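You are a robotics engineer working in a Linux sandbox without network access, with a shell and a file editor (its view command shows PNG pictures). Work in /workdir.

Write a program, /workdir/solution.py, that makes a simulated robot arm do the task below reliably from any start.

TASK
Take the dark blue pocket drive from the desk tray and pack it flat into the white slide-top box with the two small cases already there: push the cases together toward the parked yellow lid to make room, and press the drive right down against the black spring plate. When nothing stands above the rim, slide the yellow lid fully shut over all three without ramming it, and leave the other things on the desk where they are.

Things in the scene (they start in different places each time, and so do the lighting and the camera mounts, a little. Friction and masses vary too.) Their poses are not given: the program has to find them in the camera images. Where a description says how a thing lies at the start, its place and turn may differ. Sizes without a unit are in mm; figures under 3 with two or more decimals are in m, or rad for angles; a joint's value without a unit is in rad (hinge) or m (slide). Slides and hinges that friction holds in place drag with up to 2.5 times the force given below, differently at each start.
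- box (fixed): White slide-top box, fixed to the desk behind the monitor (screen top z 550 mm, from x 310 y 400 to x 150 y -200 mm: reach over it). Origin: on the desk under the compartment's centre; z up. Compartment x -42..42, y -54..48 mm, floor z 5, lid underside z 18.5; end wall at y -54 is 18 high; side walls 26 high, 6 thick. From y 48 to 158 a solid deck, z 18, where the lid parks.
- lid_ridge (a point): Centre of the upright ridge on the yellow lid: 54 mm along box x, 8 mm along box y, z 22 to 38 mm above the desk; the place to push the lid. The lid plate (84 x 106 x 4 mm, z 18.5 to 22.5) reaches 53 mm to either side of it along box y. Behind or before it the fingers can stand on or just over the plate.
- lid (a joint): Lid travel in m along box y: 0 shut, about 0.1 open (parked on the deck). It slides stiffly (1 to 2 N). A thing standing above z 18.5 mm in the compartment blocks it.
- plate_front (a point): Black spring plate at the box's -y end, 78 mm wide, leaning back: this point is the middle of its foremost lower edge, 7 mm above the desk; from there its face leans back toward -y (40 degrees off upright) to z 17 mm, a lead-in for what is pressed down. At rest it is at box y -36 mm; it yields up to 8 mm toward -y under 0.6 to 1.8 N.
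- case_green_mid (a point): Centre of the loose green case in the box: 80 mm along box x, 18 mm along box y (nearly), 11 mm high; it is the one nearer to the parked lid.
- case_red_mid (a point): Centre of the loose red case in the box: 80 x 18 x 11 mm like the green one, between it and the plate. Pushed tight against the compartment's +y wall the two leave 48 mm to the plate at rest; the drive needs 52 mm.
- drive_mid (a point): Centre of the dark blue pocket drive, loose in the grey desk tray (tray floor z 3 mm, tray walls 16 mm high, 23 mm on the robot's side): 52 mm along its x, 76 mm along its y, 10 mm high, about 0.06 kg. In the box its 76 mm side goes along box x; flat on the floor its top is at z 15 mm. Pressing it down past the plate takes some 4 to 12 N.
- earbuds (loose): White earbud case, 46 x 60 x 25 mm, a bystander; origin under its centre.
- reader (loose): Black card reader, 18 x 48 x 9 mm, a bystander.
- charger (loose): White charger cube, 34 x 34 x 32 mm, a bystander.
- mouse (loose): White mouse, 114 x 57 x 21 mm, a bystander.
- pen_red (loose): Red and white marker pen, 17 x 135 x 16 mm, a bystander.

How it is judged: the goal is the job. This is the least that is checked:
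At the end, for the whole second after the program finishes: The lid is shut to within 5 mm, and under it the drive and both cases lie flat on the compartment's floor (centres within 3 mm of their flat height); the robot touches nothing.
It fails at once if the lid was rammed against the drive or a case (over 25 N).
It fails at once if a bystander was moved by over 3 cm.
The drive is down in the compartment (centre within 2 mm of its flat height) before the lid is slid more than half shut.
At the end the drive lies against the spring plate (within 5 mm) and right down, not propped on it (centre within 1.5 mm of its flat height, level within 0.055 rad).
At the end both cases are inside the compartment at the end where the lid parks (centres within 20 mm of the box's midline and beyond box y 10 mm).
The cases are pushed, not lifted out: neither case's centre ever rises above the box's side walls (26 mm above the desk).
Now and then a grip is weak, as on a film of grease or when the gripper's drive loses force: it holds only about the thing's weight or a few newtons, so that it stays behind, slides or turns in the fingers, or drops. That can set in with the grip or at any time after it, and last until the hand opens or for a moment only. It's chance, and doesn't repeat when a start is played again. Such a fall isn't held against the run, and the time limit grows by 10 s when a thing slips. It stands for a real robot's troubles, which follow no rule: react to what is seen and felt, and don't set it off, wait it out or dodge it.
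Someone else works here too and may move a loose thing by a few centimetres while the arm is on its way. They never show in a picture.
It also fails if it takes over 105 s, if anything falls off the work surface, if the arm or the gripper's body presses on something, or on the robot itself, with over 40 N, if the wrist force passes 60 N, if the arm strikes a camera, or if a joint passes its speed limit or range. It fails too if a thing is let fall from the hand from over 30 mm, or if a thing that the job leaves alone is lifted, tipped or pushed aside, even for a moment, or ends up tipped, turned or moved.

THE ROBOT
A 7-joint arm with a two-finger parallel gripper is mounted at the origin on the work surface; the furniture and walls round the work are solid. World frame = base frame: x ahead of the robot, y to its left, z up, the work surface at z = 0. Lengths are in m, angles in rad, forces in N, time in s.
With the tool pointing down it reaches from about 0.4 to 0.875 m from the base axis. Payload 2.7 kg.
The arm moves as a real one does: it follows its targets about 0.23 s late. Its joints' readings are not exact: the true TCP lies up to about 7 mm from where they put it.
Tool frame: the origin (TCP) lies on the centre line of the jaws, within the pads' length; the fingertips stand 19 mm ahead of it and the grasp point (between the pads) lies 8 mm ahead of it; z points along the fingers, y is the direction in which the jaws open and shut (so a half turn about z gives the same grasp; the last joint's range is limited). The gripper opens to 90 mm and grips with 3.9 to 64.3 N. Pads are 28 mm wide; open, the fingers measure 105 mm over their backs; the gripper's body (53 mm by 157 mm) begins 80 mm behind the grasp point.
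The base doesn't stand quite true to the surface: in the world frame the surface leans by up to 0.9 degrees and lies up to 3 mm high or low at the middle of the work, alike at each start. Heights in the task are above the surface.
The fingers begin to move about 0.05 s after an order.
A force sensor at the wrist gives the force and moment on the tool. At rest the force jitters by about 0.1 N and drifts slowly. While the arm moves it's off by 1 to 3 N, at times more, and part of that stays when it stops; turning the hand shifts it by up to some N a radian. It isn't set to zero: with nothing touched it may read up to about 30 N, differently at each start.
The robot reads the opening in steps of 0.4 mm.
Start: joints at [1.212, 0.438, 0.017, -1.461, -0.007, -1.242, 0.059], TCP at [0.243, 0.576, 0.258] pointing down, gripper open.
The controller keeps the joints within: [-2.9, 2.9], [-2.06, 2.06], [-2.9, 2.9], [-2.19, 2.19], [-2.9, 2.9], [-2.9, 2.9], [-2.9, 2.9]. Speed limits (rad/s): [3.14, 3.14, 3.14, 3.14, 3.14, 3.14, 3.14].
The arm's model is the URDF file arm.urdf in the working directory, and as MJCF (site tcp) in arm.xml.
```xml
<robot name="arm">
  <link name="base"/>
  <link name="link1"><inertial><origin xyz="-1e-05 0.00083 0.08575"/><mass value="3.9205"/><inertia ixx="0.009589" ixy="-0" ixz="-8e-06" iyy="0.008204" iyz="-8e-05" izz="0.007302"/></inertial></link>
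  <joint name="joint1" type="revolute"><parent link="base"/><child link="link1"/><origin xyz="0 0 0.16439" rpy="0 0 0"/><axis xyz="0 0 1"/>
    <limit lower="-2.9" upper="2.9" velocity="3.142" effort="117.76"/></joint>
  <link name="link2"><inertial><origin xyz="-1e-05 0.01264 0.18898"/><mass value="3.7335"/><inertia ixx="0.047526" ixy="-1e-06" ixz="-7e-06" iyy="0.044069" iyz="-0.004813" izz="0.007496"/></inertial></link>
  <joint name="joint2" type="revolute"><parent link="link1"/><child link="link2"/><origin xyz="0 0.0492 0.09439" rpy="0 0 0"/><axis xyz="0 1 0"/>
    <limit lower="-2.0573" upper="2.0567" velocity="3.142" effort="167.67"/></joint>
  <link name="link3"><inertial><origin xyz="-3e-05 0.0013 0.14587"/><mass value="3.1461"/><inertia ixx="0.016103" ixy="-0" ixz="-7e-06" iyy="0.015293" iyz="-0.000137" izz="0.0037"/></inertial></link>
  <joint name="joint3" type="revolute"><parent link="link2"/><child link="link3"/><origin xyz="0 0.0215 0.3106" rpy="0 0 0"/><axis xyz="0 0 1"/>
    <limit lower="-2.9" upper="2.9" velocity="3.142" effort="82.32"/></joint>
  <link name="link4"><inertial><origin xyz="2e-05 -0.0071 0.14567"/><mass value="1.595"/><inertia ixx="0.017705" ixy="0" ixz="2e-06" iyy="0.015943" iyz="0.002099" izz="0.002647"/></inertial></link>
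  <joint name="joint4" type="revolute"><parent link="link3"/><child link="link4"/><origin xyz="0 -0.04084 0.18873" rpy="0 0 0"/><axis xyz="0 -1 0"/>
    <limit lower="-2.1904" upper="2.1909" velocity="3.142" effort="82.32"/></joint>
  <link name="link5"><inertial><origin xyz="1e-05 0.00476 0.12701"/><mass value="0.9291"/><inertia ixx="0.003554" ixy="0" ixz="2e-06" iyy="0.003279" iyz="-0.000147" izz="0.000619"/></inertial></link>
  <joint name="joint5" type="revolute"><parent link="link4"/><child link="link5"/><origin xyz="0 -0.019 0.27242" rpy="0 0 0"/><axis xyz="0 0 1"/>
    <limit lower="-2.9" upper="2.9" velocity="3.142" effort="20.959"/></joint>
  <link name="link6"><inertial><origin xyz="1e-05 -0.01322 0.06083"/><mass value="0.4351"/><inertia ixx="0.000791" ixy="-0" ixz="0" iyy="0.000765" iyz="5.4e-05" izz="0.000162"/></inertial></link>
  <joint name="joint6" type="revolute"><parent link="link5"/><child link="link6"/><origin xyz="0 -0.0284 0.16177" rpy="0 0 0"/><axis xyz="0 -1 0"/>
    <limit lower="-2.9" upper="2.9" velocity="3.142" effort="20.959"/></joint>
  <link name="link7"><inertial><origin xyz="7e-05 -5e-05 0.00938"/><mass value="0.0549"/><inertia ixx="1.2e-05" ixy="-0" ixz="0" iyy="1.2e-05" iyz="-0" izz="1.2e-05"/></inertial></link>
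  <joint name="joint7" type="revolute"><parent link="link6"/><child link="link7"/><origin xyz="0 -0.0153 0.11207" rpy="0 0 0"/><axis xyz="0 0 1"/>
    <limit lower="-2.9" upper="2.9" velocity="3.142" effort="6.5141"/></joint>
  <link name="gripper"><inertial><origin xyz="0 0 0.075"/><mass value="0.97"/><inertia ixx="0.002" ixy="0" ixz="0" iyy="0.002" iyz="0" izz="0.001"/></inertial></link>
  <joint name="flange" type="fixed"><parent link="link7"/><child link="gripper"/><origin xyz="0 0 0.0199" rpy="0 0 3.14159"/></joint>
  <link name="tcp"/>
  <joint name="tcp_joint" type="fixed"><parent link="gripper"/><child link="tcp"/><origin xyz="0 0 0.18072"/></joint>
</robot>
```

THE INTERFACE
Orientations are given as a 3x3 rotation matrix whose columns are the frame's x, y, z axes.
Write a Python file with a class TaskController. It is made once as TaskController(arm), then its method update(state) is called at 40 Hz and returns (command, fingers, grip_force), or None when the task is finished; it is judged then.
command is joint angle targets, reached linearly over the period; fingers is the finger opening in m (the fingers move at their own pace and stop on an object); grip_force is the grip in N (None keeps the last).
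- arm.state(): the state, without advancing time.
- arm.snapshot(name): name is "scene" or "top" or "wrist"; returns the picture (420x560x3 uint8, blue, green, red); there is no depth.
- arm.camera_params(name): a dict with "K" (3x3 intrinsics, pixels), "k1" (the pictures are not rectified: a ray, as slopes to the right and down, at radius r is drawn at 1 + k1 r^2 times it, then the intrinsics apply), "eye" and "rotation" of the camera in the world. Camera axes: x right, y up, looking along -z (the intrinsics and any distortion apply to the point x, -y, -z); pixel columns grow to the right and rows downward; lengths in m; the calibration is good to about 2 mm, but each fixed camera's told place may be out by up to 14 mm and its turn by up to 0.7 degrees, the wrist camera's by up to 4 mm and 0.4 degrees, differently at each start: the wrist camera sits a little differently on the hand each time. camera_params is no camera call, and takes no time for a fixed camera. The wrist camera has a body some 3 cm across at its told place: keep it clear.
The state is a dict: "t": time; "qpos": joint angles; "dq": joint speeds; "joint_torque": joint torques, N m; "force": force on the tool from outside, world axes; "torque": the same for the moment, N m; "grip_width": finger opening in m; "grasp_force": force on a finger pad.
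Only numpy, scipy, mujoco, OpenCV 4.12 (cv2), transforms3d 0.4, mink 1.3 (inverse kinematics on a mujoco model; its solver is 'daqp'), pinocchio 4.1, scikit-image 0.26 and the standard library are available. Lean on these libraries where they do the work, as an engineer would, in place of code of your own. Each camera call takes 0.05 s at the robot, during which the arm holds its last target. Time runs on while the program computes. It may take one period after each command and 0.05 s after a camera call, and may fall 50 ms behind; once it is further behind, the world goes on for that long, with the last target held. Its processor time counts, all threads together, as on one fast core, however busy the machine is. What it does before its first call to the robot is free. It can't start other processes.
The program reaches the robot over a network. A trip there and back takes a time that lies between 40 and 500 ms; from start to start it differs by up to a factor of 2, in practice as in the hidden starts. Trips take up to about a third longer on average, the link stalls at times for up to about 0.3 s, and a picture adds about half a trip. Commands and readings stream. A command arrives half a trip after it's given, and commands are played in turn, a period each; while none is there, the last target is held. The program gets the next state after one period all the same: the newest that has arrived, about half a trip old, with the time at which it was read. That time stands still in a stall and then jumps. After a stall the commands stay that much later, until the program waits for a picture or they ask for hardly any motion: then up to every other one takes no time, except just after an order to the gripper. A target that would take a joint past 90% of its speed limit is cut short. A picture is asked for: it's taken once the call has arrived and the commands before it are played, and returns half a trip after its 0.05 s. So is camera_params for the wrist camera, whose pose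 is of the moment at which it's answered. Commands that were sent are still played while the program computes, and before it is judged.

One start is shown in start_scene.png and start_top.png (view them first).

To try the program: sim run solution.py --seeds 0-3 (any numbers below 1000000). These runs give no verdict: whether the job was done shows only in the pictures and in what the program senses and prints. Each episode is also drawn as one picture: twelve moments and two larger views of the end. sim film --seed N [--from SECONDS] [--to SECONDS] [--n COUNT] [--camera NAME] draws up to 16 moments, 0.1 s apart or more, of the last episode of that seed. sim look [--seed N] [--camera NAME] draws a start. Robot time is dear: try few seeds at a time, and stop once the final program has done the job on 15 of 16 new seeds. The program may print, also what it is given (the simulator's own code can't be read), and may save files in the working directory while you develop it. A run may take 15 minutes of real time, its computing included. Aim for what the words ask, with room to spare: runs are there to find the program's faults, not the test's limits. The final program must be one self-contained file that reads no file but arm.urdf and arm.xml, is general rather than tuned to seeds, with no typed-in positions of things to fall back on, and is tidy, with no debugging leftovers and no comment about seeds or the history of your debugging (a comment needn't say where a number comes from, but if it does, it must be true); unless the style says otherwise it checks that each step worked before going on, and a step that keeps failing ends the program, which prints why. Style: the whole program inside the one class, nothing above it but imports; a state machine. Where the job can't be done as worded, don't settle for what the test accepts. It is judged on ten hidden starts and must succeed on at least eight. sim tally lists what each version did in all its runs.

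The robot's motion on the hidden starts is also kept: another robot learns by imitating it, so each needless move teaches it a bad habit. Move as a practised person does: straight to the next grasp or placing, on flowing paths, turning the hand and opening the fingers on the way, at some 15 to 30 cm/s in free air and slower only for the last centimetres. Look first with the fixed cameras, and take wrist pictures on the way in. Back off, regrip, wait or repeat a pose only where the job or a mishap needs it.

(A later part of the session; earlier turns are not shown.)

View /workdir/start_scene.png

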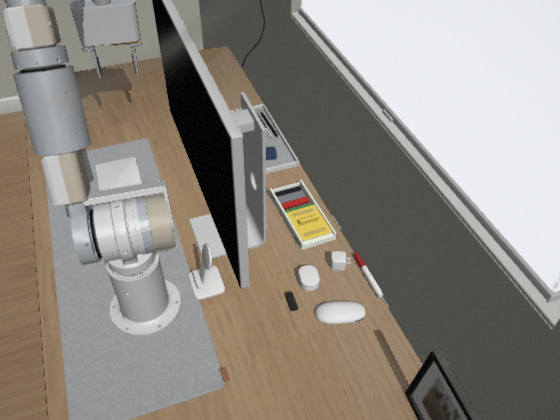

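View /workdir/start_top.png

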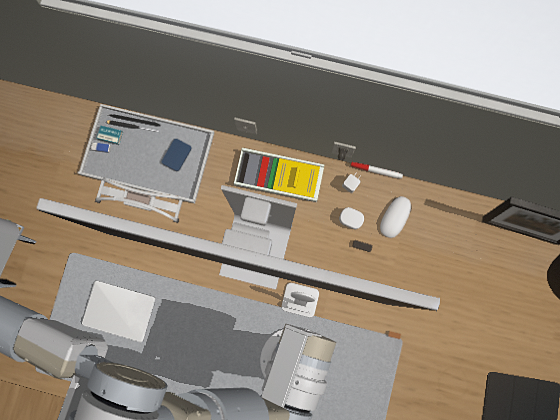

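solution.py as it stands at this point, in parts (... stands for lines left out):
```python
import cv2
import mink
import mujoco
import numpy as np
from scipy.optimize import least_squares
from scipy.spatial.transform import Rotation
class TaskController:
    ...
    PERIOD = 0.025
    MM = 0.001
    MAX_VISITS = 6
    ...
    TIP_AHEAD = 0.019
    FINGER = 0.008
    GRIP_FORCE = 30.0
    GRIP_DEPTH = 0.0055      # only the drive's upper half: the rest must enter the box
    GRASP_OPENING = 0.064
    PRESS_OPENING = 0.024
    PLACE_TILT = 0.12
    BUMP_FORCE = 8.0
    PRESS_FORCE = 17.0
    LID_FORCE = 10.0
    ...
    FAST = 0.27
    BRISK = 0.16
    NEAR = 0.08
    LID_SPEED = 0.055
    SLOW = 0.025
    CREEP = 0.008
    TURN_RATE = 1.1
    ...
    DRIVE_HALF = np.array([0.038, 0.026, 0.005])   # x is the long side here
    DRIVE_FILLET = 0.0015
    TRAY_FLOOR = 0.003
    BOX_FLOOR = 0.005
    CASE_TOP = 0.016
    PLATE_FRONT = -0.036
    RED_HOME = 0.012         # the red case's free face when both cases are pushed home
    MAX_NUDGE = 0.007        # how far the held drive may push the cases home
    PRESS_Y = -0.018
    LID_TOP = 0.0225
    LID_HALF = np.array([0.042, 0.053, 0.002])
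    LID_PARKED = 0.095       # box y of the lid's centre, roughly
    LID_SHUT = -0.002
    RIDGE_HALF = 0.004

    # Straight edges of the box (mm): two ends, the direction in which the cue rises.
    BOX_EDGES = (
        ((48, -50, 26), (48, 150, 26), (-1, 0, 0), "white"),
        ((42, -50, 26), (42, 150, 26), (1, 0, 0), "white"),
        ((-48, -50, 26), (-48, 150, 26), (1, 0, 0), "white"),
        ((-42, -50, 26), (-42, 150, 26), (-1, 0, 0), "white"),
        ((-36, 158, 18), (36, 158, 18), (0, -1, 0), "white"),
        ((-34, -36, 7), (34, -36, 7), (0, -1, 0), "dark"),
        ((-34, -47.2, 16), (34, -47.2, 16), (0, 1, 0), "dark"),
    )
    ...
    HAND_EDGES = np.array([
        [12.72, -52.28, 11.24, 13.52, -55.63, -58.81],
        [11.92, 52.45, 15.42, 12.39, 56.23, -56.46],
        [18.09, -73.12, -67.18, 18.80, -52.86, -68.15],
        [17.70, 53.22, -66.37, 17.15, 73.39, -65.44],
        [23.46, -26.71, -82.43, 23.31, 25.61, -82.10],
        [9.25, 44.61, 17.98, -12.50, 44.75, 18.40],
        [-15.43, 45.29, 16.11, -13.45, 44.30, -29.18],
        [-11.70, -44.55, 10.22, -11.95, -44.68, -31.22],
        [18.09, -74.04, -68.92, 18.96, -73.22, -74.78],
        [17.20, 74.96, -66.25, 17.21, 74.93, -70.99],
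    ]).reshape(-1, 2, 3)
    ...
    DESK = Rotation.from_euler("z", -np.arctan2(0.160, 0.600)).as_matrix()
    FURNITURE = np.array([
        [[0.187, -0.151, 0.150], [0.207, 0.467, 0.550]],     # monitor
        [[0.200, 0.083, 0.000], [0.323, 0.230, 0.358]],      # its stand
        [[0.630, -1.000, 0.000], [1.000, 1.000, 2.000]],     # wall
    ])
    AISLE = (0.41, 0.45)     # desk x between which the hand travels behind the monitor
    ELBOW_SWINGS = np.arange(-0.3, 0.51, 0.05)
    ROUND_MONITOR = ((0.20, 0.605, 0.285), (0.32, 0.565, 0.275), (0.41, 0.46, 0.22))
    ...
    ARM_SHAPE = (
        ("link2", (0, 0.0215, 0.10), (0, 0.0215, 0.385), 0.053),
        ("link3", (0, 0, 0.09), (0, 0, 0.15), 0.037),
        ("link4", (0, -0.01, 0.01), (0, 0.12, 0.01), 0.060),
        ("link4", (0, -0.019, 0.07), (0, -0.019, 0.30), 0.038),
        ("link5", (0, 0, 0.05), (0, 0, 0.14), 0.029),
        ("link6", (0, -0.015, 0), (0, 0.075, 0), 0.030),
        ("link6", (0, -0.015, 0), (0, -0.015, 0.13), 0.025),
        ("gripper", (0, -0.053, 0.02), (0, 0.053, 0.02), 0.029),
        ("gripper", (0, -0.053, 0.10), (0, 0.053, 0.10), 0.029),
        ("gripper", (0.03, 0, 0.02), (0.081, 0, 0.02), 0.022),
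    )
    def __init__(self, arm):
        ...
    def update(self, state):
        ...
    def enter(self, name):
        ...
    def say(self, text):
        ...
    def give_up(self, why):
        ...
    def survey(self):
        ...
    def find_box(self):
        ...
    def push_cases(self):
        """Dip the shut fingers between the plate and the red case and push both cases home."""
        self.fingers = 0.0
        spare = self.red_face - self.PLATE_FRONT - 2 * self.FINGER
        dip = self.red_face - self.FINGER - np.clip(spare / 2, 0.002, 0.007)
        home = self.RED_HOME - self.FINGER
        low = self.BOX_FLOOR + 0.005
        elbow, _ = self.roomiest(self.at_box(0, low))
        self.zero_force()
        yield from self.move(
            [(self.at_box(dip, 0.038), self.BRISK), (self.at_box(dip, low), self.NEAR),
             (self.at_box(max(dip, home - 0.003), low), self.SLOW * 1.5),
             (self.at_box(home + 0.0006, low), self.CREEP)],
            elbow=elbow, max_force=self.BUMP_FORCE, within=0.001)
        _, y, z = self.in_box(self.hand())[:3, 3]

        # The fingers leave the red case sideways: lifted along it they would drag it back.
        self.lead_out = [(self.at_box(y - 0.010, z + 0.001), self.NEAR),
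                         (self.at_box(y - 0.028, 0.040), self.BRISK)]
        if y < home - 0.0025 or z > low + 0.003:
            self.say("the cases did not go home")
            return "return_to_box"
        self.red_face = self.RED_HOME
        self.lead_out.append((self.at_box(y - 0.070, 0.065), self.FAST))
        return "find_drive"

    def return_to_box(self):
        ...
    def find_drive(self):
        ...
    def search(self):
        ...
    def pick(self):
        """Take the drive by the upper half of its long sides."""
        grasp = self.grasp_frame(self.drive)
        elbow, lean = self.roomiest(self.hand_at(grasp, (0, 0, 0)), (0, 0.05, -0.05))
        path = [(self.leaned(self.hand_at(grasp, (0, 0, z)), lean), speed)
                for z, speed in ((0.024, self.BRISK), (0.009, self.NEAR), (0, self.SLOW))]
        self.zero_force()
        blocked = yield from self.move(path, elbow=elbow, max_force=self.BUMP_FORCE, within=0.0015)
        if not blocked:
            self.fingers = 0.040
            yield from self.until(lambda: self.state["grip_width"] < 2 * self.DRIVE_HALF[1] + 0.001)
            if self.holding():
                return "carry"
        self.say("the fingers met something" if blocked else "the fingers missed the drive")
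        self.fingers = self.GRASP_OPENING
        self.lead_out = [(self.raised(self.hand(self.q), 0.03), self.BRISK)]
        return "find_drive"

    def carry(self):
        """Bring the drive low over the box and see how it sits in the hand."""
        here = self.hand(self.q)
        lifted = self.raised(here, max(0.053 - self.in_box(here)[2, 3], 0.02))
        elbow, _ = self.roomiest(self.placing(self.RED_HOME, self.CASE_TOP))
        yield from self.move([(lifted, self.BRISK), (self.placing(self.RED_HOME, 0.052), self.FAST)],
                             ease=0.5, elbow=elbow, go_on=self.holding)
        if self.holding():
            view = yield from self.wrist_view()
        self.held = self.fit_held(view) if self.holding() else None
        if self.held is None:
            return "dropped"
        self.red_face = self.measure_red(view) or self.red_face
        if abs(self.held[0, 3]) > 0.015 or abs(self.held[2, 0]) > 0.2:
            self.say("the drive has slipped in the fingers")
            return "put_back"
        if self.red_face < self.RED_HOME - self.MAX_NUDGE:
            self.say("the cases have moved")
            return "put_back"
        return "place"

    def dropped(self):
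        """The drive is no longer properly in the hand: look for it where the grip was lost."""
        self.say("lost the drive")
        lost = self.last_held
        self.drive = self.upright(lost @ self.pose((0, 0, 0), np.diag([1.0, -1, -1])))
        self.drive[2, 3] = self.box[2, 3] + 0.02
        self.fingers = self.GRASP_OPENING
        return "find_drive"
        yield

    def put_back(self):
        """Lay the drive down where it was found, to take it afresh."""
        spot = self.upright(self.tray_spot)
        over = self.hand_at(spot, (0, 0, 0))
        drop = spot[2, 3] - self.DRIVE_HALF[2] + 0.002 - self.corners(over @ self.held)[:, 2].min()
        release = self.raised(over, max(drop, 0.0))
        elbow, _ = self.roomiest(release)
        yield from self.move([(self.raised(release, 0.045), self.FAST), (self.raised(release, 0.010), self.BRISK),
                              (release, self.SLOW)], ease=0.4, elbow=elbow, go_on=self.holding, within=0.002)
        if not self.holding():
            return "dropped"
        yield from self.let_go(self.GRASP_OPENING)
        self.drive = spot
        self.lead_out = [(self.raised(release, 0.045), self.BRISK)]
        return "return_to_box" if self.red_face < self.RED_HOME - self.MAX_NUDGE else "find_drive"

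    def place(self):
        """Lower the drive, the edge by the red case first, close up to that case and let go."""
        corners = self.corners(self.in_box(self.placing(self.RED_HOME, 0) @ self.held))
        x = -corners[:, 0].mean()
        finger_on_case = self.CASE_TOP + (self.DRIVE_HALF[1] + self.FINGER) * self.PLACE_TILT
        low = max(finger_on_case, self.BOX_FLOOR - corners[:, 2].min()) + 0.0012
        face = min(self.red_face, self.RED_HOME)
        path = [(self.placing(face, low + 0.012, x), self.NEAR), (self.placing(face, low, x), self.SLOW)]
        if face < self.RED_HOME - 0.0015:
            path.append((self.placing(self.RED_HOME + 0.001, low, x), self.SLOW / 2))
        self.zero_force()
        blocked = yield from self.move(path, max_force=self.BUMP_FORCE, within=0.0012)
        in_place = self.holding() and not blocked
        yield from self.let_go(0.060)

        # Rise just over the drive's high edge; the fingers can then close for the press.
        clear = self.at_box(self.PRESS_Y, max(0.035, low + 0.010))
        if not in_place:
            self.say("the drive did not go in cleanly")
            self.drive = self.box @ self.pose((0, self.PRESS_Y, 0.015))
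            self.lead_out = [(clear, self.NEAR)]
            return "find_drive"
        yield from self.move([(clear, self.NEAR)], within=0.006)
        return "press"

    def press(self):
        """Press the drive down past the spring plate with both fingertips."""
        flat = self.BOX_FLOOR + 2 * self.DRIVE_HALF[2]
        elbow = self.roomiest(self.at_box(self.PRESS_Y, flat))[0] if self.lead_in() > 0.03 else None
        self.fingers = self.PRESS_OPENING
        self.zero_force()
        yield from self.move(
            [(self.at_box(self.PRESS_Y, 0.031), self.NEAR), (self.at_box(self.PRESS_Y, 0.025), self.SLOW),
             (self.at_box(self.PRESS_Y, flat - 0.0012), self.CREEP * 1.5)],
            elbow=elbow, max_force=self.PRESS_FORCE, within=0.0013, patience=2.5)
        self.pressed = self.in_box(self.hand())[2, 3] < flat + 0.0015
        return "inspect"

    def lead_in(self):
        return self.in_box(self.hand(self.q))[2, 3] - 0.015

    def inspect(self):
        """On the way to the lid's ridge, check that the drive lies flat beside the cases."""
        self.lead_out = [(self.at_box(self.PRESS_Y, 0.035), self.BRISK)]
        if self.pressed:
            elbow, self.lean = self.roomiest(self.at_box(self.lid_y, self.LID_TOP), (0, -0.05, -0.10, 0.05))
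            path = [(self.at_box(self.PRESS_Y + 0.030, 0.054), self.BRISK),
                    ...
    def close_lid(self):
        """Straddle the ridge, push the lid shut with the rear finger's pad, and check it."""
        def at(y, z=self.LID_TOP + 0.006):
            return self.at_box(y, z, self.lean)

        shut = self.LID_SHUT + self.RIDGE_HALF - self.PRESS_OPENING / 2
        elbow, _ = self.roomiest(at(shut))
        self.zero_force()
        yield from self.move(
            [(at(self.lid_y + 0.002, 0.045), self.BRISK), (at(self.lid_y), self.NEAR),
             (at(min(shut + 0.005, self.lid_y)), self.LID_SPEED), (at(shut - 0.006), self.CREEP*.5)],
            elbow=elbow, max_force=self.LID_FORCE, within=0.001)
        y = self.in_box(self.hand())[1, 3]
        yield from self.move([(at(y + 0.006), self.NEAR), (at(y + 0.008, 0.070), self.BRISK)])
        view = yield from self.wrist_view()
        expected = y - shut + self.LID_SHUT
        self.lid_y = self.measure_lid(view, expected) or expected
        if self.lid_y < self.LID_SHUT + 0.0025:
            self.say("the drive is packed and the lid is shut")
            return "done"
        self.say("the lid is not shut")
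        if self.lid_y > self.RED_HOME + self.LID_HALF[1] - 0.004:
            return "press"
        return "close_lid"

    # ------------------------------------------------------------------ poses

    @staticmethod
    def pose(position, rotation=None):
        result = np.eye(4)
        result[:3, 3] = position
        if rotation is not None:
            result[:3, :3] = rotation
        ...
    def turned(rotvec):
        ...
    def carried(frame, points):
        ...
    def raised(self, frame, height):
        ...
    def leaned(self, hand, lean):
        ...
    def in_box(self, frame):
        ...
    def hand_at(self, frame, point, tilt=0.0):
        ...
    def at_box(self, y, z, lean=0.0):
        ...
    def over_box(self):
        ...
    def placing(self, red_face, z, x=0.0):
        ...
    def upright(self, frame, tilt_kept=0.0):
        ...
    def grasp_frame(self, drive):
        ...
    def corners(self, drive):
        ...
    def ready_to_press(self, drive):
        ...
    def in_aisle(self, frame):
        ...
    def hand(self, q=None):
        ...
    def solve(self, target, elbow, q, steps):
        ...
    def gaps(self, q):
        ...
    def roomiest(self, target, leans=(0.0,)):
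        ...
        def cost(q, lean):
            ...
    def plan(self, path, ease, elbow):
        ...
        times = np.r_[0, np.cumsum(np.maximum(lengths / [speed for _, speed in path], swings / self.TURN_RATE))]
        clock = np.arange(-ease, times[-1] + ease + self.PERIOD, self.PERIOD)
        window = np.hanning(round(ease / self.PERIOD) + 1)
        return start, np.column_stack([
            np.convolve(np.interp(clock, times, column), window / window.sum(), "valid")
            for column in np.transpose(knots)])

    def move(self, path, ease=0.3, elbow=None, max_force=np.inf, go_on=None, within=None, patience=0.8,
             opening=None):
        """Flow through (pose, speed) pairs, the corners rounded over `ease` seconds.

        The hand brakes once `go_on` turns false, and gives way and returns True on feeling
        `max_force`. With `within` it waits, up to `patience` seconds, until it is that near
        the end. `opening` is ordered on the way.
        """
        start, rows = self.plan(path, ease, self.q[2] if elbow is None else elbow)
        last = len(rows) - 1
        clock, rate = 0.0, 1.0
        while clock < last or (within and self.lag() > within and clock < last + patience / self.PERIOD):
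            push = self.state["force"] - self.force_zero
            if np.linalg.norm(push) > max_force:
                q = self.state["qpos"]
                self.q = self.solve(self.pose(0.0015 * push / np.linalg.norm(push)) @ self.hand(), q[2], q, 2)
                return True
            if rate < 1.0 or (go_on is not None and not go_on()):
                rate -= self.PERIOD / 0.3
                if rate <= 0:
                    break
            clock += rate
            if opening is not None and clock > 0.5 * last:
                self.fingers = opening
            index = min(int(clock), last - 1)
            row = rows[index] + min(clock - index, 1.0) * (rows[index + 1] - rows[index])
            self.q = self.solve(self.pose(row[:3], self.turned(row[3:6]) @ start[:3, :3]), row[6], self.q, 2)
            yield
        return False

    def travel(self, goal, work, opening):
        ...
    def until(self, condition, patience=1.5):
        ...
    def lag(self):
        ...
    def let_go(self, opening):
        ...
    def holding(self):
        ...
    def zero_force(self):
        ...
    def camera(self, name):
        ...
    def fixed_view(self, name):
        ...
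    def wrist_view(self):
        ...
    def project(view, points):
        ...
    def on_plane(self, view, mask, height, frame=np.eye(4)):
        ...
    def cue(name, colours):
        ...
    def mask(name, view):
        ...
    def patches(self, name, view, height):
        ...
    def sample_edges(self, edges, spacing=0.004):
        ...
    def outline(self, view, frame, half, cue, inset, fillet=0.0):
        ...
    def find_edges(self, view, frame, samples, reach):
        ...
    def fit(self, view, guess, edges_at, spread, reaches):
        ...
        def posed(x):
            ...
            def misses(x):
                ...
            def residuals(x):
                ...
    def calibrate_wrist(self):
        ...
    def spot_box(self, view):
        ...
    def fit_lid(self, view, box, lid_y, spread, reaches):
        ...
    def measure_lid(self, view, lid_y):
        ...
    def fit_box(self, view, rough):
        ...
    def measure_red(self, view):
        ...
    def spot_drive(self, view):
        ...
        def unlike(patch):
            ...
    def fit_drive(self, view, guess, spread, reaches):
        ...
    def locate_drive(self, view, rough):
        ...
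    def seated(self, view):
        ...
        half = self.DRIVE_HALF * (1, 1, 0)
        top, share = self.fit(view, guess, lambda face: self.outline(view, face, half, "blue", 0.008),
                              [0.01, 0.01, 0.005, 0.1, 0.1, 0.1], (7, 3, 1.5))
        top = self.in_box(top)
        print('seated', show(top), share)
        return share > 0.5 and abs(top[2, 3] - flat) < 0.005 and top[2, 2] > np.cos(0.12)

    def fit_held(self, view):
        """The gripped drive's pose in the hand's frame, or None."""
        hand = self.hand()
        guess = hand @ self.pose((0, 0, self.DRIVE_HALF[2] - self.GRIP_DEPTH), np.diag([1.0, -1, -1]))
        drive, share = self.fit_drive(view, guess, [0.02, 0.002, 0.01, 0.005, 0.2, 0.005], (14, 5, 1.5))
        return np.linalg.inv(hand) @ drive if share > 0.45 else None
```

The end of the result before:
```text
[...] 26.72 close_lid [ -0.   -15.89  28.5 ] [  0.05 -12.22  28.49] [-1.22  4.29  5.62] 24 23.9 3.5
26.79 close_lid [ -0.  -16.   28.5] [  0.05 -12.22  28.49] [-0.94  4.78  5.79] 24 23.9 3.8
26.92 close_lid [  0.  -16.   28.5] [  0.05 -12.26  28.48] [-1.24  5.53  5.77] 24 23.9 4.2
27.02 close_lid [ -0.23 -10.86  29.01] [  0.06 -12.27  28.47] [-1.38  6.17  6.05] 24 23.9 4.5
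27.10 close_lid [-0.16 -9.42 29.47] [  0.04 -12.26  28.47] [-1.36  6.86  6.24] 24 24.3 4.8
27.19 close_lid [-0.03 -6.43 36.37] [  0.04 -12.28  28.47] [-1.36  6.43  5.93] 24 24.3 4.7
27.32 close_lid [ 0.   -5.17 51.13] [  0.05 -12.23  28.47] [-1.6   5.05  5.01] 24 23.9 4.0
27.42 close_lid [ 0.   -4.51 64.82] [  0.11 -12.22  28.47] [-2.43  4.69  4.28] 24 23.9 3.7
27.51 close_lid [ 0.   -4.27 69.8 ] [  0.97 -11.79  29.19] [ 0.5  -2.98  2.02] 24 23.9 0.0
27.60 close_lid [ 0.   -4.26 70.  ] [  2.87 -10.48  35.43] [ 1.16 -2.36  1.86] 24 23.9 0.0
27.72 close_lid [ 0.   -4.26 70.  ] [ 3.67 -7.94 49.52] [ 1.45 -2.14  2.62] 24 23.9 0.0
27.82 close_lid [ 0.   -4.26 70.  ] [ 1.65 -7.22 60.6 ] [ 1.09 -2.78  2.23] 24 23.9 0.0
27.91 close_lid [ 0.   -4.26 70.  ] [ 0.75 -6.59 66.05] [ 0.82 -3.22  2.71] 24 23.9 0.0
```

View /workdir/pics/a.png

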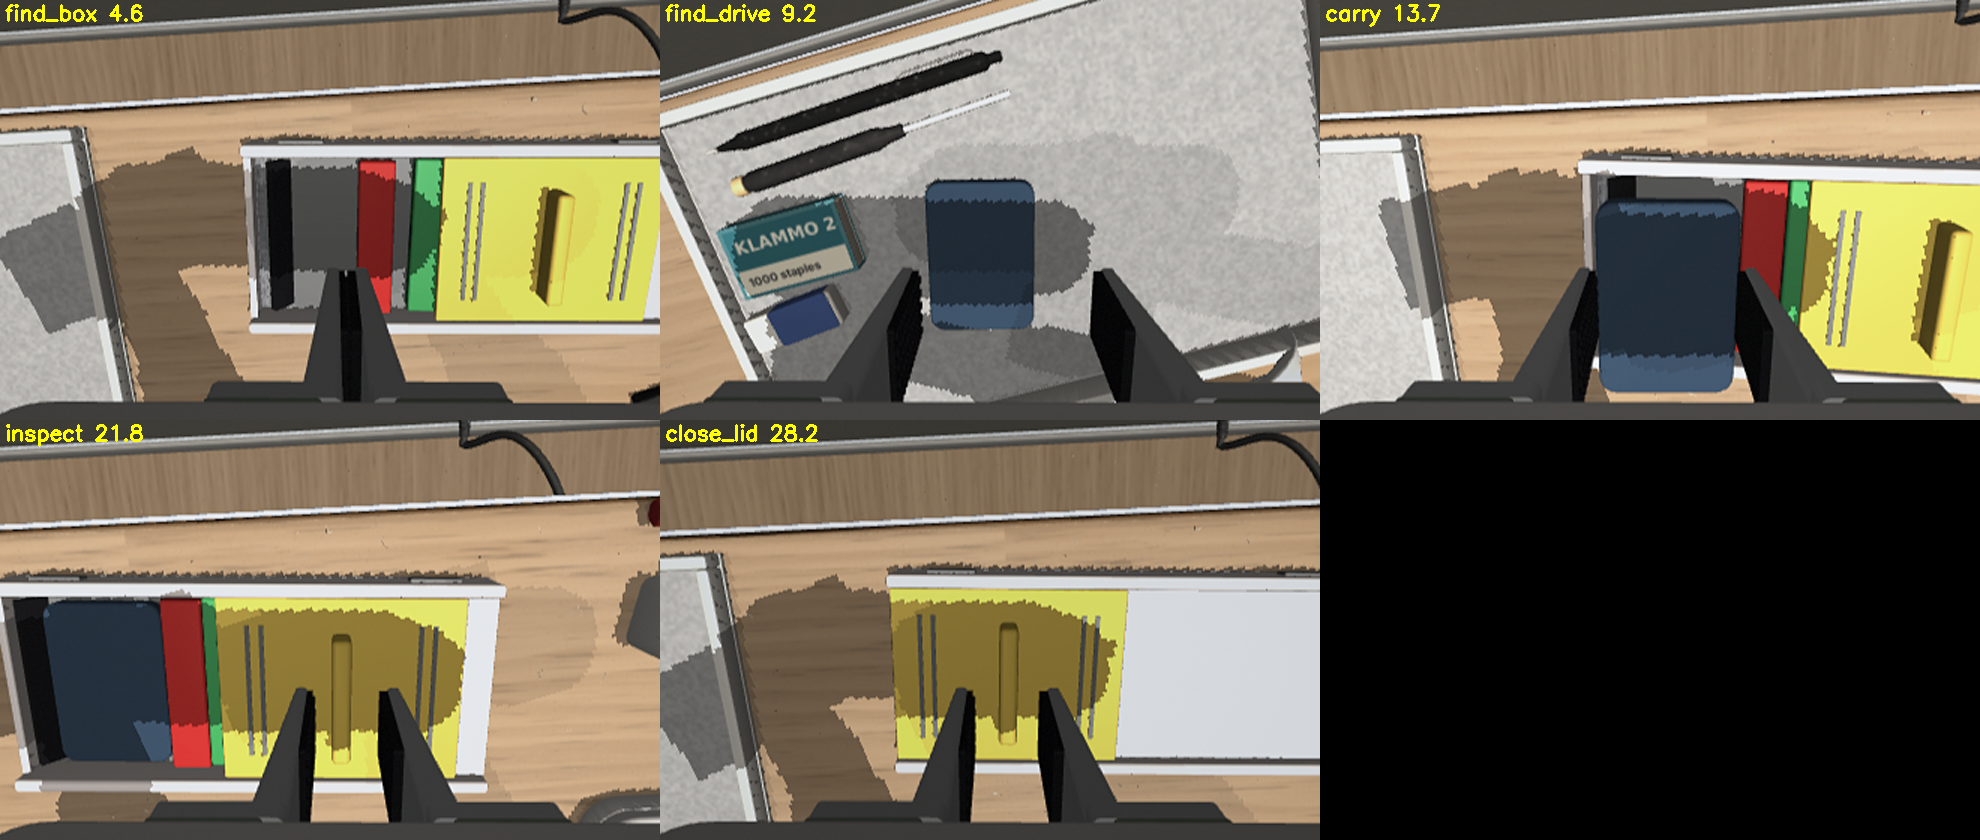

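```bash
cd /workdir; python - <<'E'
s=open('solution.py').read()
def R(a,b):
    global s
    assert s.count(a)==1,a
    s=s.replace(a,b)
R("LID_SHUT = -0.002","LID_SHUT = -0.004")
R("(at(min(shut + 0.005, self.lid_y)), self.LID_SPEED), (at(shut - 0.006), self.CREEP*.5)],","(at(min(shut + 0.004, self.lid_y)), self.LID_SPEED), (at(shut - 0.001), self.CREEP * 1.5)],")
R("max_force=self.LID_FORCE, within=0.001)","max_force=self.LID_FORCE, within=0.0018)")
R("self.lid_y < self.LID_SHUT + 0.0025","self.lid_y < self.LID_SHUT + 0.002")
R('''        while clock < last or (within and self.lag() > within and clock < last + patience / self.PERIOD):
''','''        heading = rows[-1, :3] - rows[-4, :3]

        def short_of_end():
            return (rows[-1, :3] - self.hand()[:3, 3]) @ heading > within * np.linalg.norm(heading)

        while clock < last or (within and short_of_end() and clock < last + 1.0 / self.PERIOD):
''')
R(''', within=None, patience=0.8,
             opening=None):''',''', within=None, opening=None):''')
R('''With `within` it waits, up to `patience` seconds, until it is that near
        the end. `opening` is ordered on the way.''','''With `within` it waits, for a second at most, until the lagging arm is that
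        near the end. `opening` is ordered on the way.''')
R("heading = rows[-1, :3] - rows[-4, :3]","heading = rows[-1, :3] - rows[-5, :3]")
R('''        elbow = self.roomiest(self.at_box(self.PRESS_Y, flat))[0] if self.lead_in() > 0.03 else None
''','')
R("elbow=elbow, max_force=self.PRESS_FORCE, within=0.0013, patience=2.5)","max_force=self.PRESS_FORCE + 3.0 * min(self.visits[\"press\"] - 1, 2), within=0.0018)")
R('''    def lead_in(self):
        return self.in_box(self.hand(self.q))[2, 3] - 0.015

''','')
i=s.index("        if self.holding():\n            view");j=s.index("        self.red_face = self.measure_red(view) or")
s=s[:i]+'''        if not self.holding():
            return self.dropped()
        view = yield from self.wrist_view()
        if not (self.holding() and self.blue_in_hand(view)):
            return self.dropped()
        self.held, clear = self.fit_held(view)
'''+s[j:]
R("if abs(self.held[0, 3]) > 0.015 or","if not clear or abs(self.held[0, 3]) > 0.015 or")
i=s.index("    def dropped");j=s.index("    def place(")
s=s[:i]+'''    def put_back(self):
        """Lay the drive down where it was found, to take it afresh."""
        spot = self.upright(self.tray_spot)
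        over = self.hand_at(spot, (0, 0, 0))
        too_low = spot[2, 3] - self.DRIVE_HALF[2] + 0.002 - self.corners(over @ self.held)[:, 2].min()
        release = self.raised(over, max(too_low, 0.0))
        yield from self.move([(self.raised(release, 0.045), self.FAST), (self.raised(release, 0.018), self.BRISK)],
                             ease=0.4, elbow=self.roomiest(release)[0], go_on=self.holding, within=0.010)
        if not self.holding():
            return self.dropped()
        self.zero_force()
        yield from self.move([(release, self.SLOW)], max_force=self.BUMP_FORCE, within=0.002)
        yield from self.let_go(self.GRASP_OPENING)
        self.drive = spot
        self.lead_out = [(self.raised(release, 0.045), self.BRISK)]
        return "return_to_box" if self.red_face < self.RED_HOME - self.MAX_NUDGE else "find_drive"

'''+s[j:]
i=s.index("        blocked = yield from self.move(path, max_force=self.BUMP_FORCE, within=0.0012)");j=s.index("    def press(")
s=s[:i]+'''        blocked = yield from self.move(path, max_force=self.BUMP_FORCE, go_on=self.holding, within=0.0015)
        if not self.holding():
            return self.dropped()
        if blocked:
            self.say("the drive met something on the way down")
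            return "carry"
        yield from self.let_go(0.060)
        yield from self.move([(self.at_box(self.PRESS_Y, max(0.035, low + 0.010)), self.NEAR)], within=0.007)
        return "press"

'''+s[j:]
R('''    # ------------------------------------------------------------------ poses
''','''    def dropped(self):
        """The drive has left the hand: look for it below where the grip was lost."""
        self.say("lost the drive")
        self.drive = self.upright(self.last_held @ np.diag([1.0, -1, -1, 1]))
        self.drive[2, 3] = self.box[2, 3] + 0.015
        self.fingers = self.GRASP_OPENING
        here = self.hand(self.q)
        self.lead_out = [(self.raised(here, max(0.050 - self.in_box(here)[2, 3], 0.0)), self.BRISK)]
        return "find_drive"

    # ------------------------------------------------------------------ poses
''')
i=s.index("    def fit_held")
s=s[:i]+'''    def blue_in_hand(self, view):
        column, row = self.project(view, self.hand()[:3, 3]).astype(int)
        return self.mask("blue", view)[row - 25:row + 25, column - 35:column + 35].mean() > 0.3

    def fit_held(self, view):
        """The gripped drive's pose in the hand's frame, and whether the picture bears it out."""
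        hand = self.hand()
        usual = self.pose((0, 0, self.DRIVE_HALF[2] - self.GRIP_DEPTH), np.diag([1.0, -1, -1]))
        drive, share = self.fit_drive(view, hand @ usual, [0.02, 0.002, 0.01, 0.005, 0.2, 0.005], (14, 5, 1.5))
        return (np.linalg.inv(hand) @ drive, True) if share > 0.45 else (usual, False)
'''
R("(self.at_box(y - 0.010, z + 0.001), self.NEAR)","(self.at_box(y - 0.011, z + 0.001), self.NEAR * 0.7)")
open('solution.py','w').write(s)
E
cat solution.py devtail.py > dev.py; sim run dev.py --seeds 0-3 | grep -v drawn
```

```text
seed 0: ran (24.96 s, 0.06 s of it while the program computed)
  peaks (forces smoothed over 0.04 s; joint_speed as a share of its limit): {'wrist_N': 15.26, 'joint_speed': 0.22}
  printed:
      4.0 survey->find_box drive 38.7 -205.1 8.0 0.0 0.0 15.8
      4.7 find_box->push_cases box 421.6 223.9 0.7 0.4 0.5 173.5 lid 97.0 red -0.0012674934292815326
      6.8 push_cases->find_drive hand 0.1 3.8 9.9 180.0 0.0 -180.0 w 0.4 F [ 0.1  0.2 -0.1]
      9.2 find_drive->pick drive 36.8 -206.6 9.3 -0.0 0.0 16.7
     10.9 pick->carry hand 37.2 -207.0 9.0 -180.0 -0.0 -163.2 w 51.5 F [ 0.3  0.1 -0. ]
     13.2 carry->place held -0.1 -0.1 -0.5 -180.0 0.4 0.0 red 0.012498350477869185
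     15.4 place->press hand 2.1 -14.0 29.0 -178.0 0.4 179.5 w 60.0 F [ 0.1 -0.2  1.3]
     17.1 press->inspect hand 0.4 -17.7 15.3 179.9 0.1 -180.0 w 23.9 F [-1.1  0.5  6.9]
    seated -0.2 -13.1 16.0 1.5 -1.3 0.5 1.0
     19.1 inspect->close_lid drive 36.8 -206.6 9.3 -0.0 0.0 16.7 red 0.012498350477869185
    [ 23.6 s] the drive is packed and the lid is shut
     23.6 close_lid->done lid -0.004268691784400425
    log 1799216101.964 {}
seed 1: ran (24.02 s, 0.07 s of it while the program computed)
  peaks (forces smoothed over 0.04 s; joint_speed as a share of its limit): {'wrist_N': 25.11, 'joint_speed': 0.52}
  printed:
      3.8 survey->find_box drive -26.7 -220.3 8.0 0.0 0.0 -41.3
      4.3 find_box->push_cases box 423.8 208.3 0.1 1.1 0.7 -174.4 lid 93.9 red -0.0011100533083894793
      6.3 push_cases->find_drive hand 0.9 3.7 8.2 179.9 0.2 180.0 w 0.4 F [-0.5  0.3 -0.3]
      8.8 find_drive->pick drive -31.9 -226.5 11.7 -0.0 0.0 -41.5
     10.4 pick->carry hand -31.9 -226.7 11.5 -180.0 -0.0 138.5 w 51.5 F [0.1 0.1 0.4]
     12.8 carry->place held -0.3 -0.3 -0.6 -180.0 -0.1 -0.1 red 0.013217515874738791
     15.1 place->press hand 4.0 -14.4 28.5 -179.6 0.6 179.6 w 60.0 F [ 0.2 -0.3  0.8]
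     16.7 press->inspect hand 0.4 -18.0 16.3 180.0 0.0 -180.0 w 23.9 F [-4.   1.  18.1]
    seated -1.6 -12.1 17.8 1.6 -1.7 0.0 1.0
     18.5 inspect->close_lid drive -31.9 -226.5 11.7 -0.0 0.0 -41.5 red 0.013217515874738791
    [ 22.7 s] the drive is packed and the lid is shut
     22.7 close_lid->done lid -0.003787967396318287
    log 1799216101.870 {}
seed 2: ran (27.18 s, 0.06 s of it while the program computed)
  peaks (forces smoothed over 0.04 s; joint_speed as a share of its limit): {'wrist_N': 7.49, 'joint_speed': 0.25}; upsets: ['drive was moved 19 mm at 8.8 s']
  printed:
      4.3 survey->find_box drive 73.5 -349.4 8.0 0.0 0.0 -159.1
      5.1 find_box->push_cases box 442.6 142.3 2.4 0.2 0.4 174.6 lid 95.7 red -0.0026727981048802847
      7.2 push_cases->find_drive hand 0.7 3.6 8.6 179.9 0.1 180.0 w 0.4 F [0.1 0.2 0.2]
     10.2 find_drive->pick drive 52.1 -349.1 7.1 0.0 0.0 20.6
     12.1 pick->carry hand 51.3 -350.2 7.4 -179.9 -0.1 -159.4 w 53.0 F [-0.  -0.2  0.1]
     15.0 carry->place held -1.6 -0.2 0.4 -180.0 -0.2 -0.1 red 0.011534422721099285
     17.7 place->press hand 3.3 -13.5 28.4 -179.8 0.5 179.6 w 60.0 F [-0.3 -0.2  0.2]
     19.4 press->inspect hand 0.4 -18.7 15.6 180.0 0.0 -179.9 w 23.9 F [ 0.5  0.1 -0.1]
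    seated -0.7 -13.0 16.0 2.2 -1.8 0.9 1.0
     21.3 inspect->close_lid drive 52.1 -349.1 7.1 0.0 0.0 20.6 red 0.011534422721099285
    [ 25.8 s] the drive is packed and the lid is shut
     25.8 close_lid->done lid -0.004387987016393952
    log 1799216102.084 {}
seed 3: ran (25.13 s, 0.06 s of it while the program computed)
  peaks (forces smoothed over 0.04 s; joint_speed as a share of its limit): {'wrist_N': 11.2, 'joint_speed': 0.27}; upsets: ['drive was moved 25 mm at 2.2 s']
  printed:
      4.0 survey->find_box drive 15.8 -310.6 8.0 0.0 0.0 4.4
      4.6 find_box->push_cases box 416.3 169.8 1.8 0.4 0.3 -179.4 lid 91.5 red -0.003595695866584126
      6.6 push_cases->find_drive hand 0.5 3.7 8.8 179.9 0.1 180.0 w 0.4 F [0.3 0.2 0.3]
      9.2 find_drive->pick drive 30.0 -336.6 7.9 0.0 0.0 4.5
     10.9 pick->carry hand 30.6 -337.2 7.7 -180.0 -0.0 -175.5 w 51.9 F [ 0.  -0.6  0.2]
     13.6 carry->place held 0.9 -0.1 -1.5 -180.0 0.9 0.0 red 0.012496645100752175
     16.2 place->press hand 3.6 -14.3 29.3 -179.8 0.5 179.6 w 60.0 F [ 0.8 -0.5  1.5]
     17.8 press->inspect hand 0.4 -18.1 15.3 180.0 0.0 -180.0 w 23.9 F [-0.8  0.7 -0.6]
    seated -0.6 -12.7 15.9 2.1 -2.0 0.9 0.9583333333333334
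     19.7 inspect->close_lid drive 30.0 -336.6 7.9 0.0 0.0 4.5 red 0.012496645100752175
    [ 23.8 s] the drive is packed and the lid is shut
     23.8 close_lid->done lid -0.004138423341966596
    log 1799216102.122 {}
4 run
```

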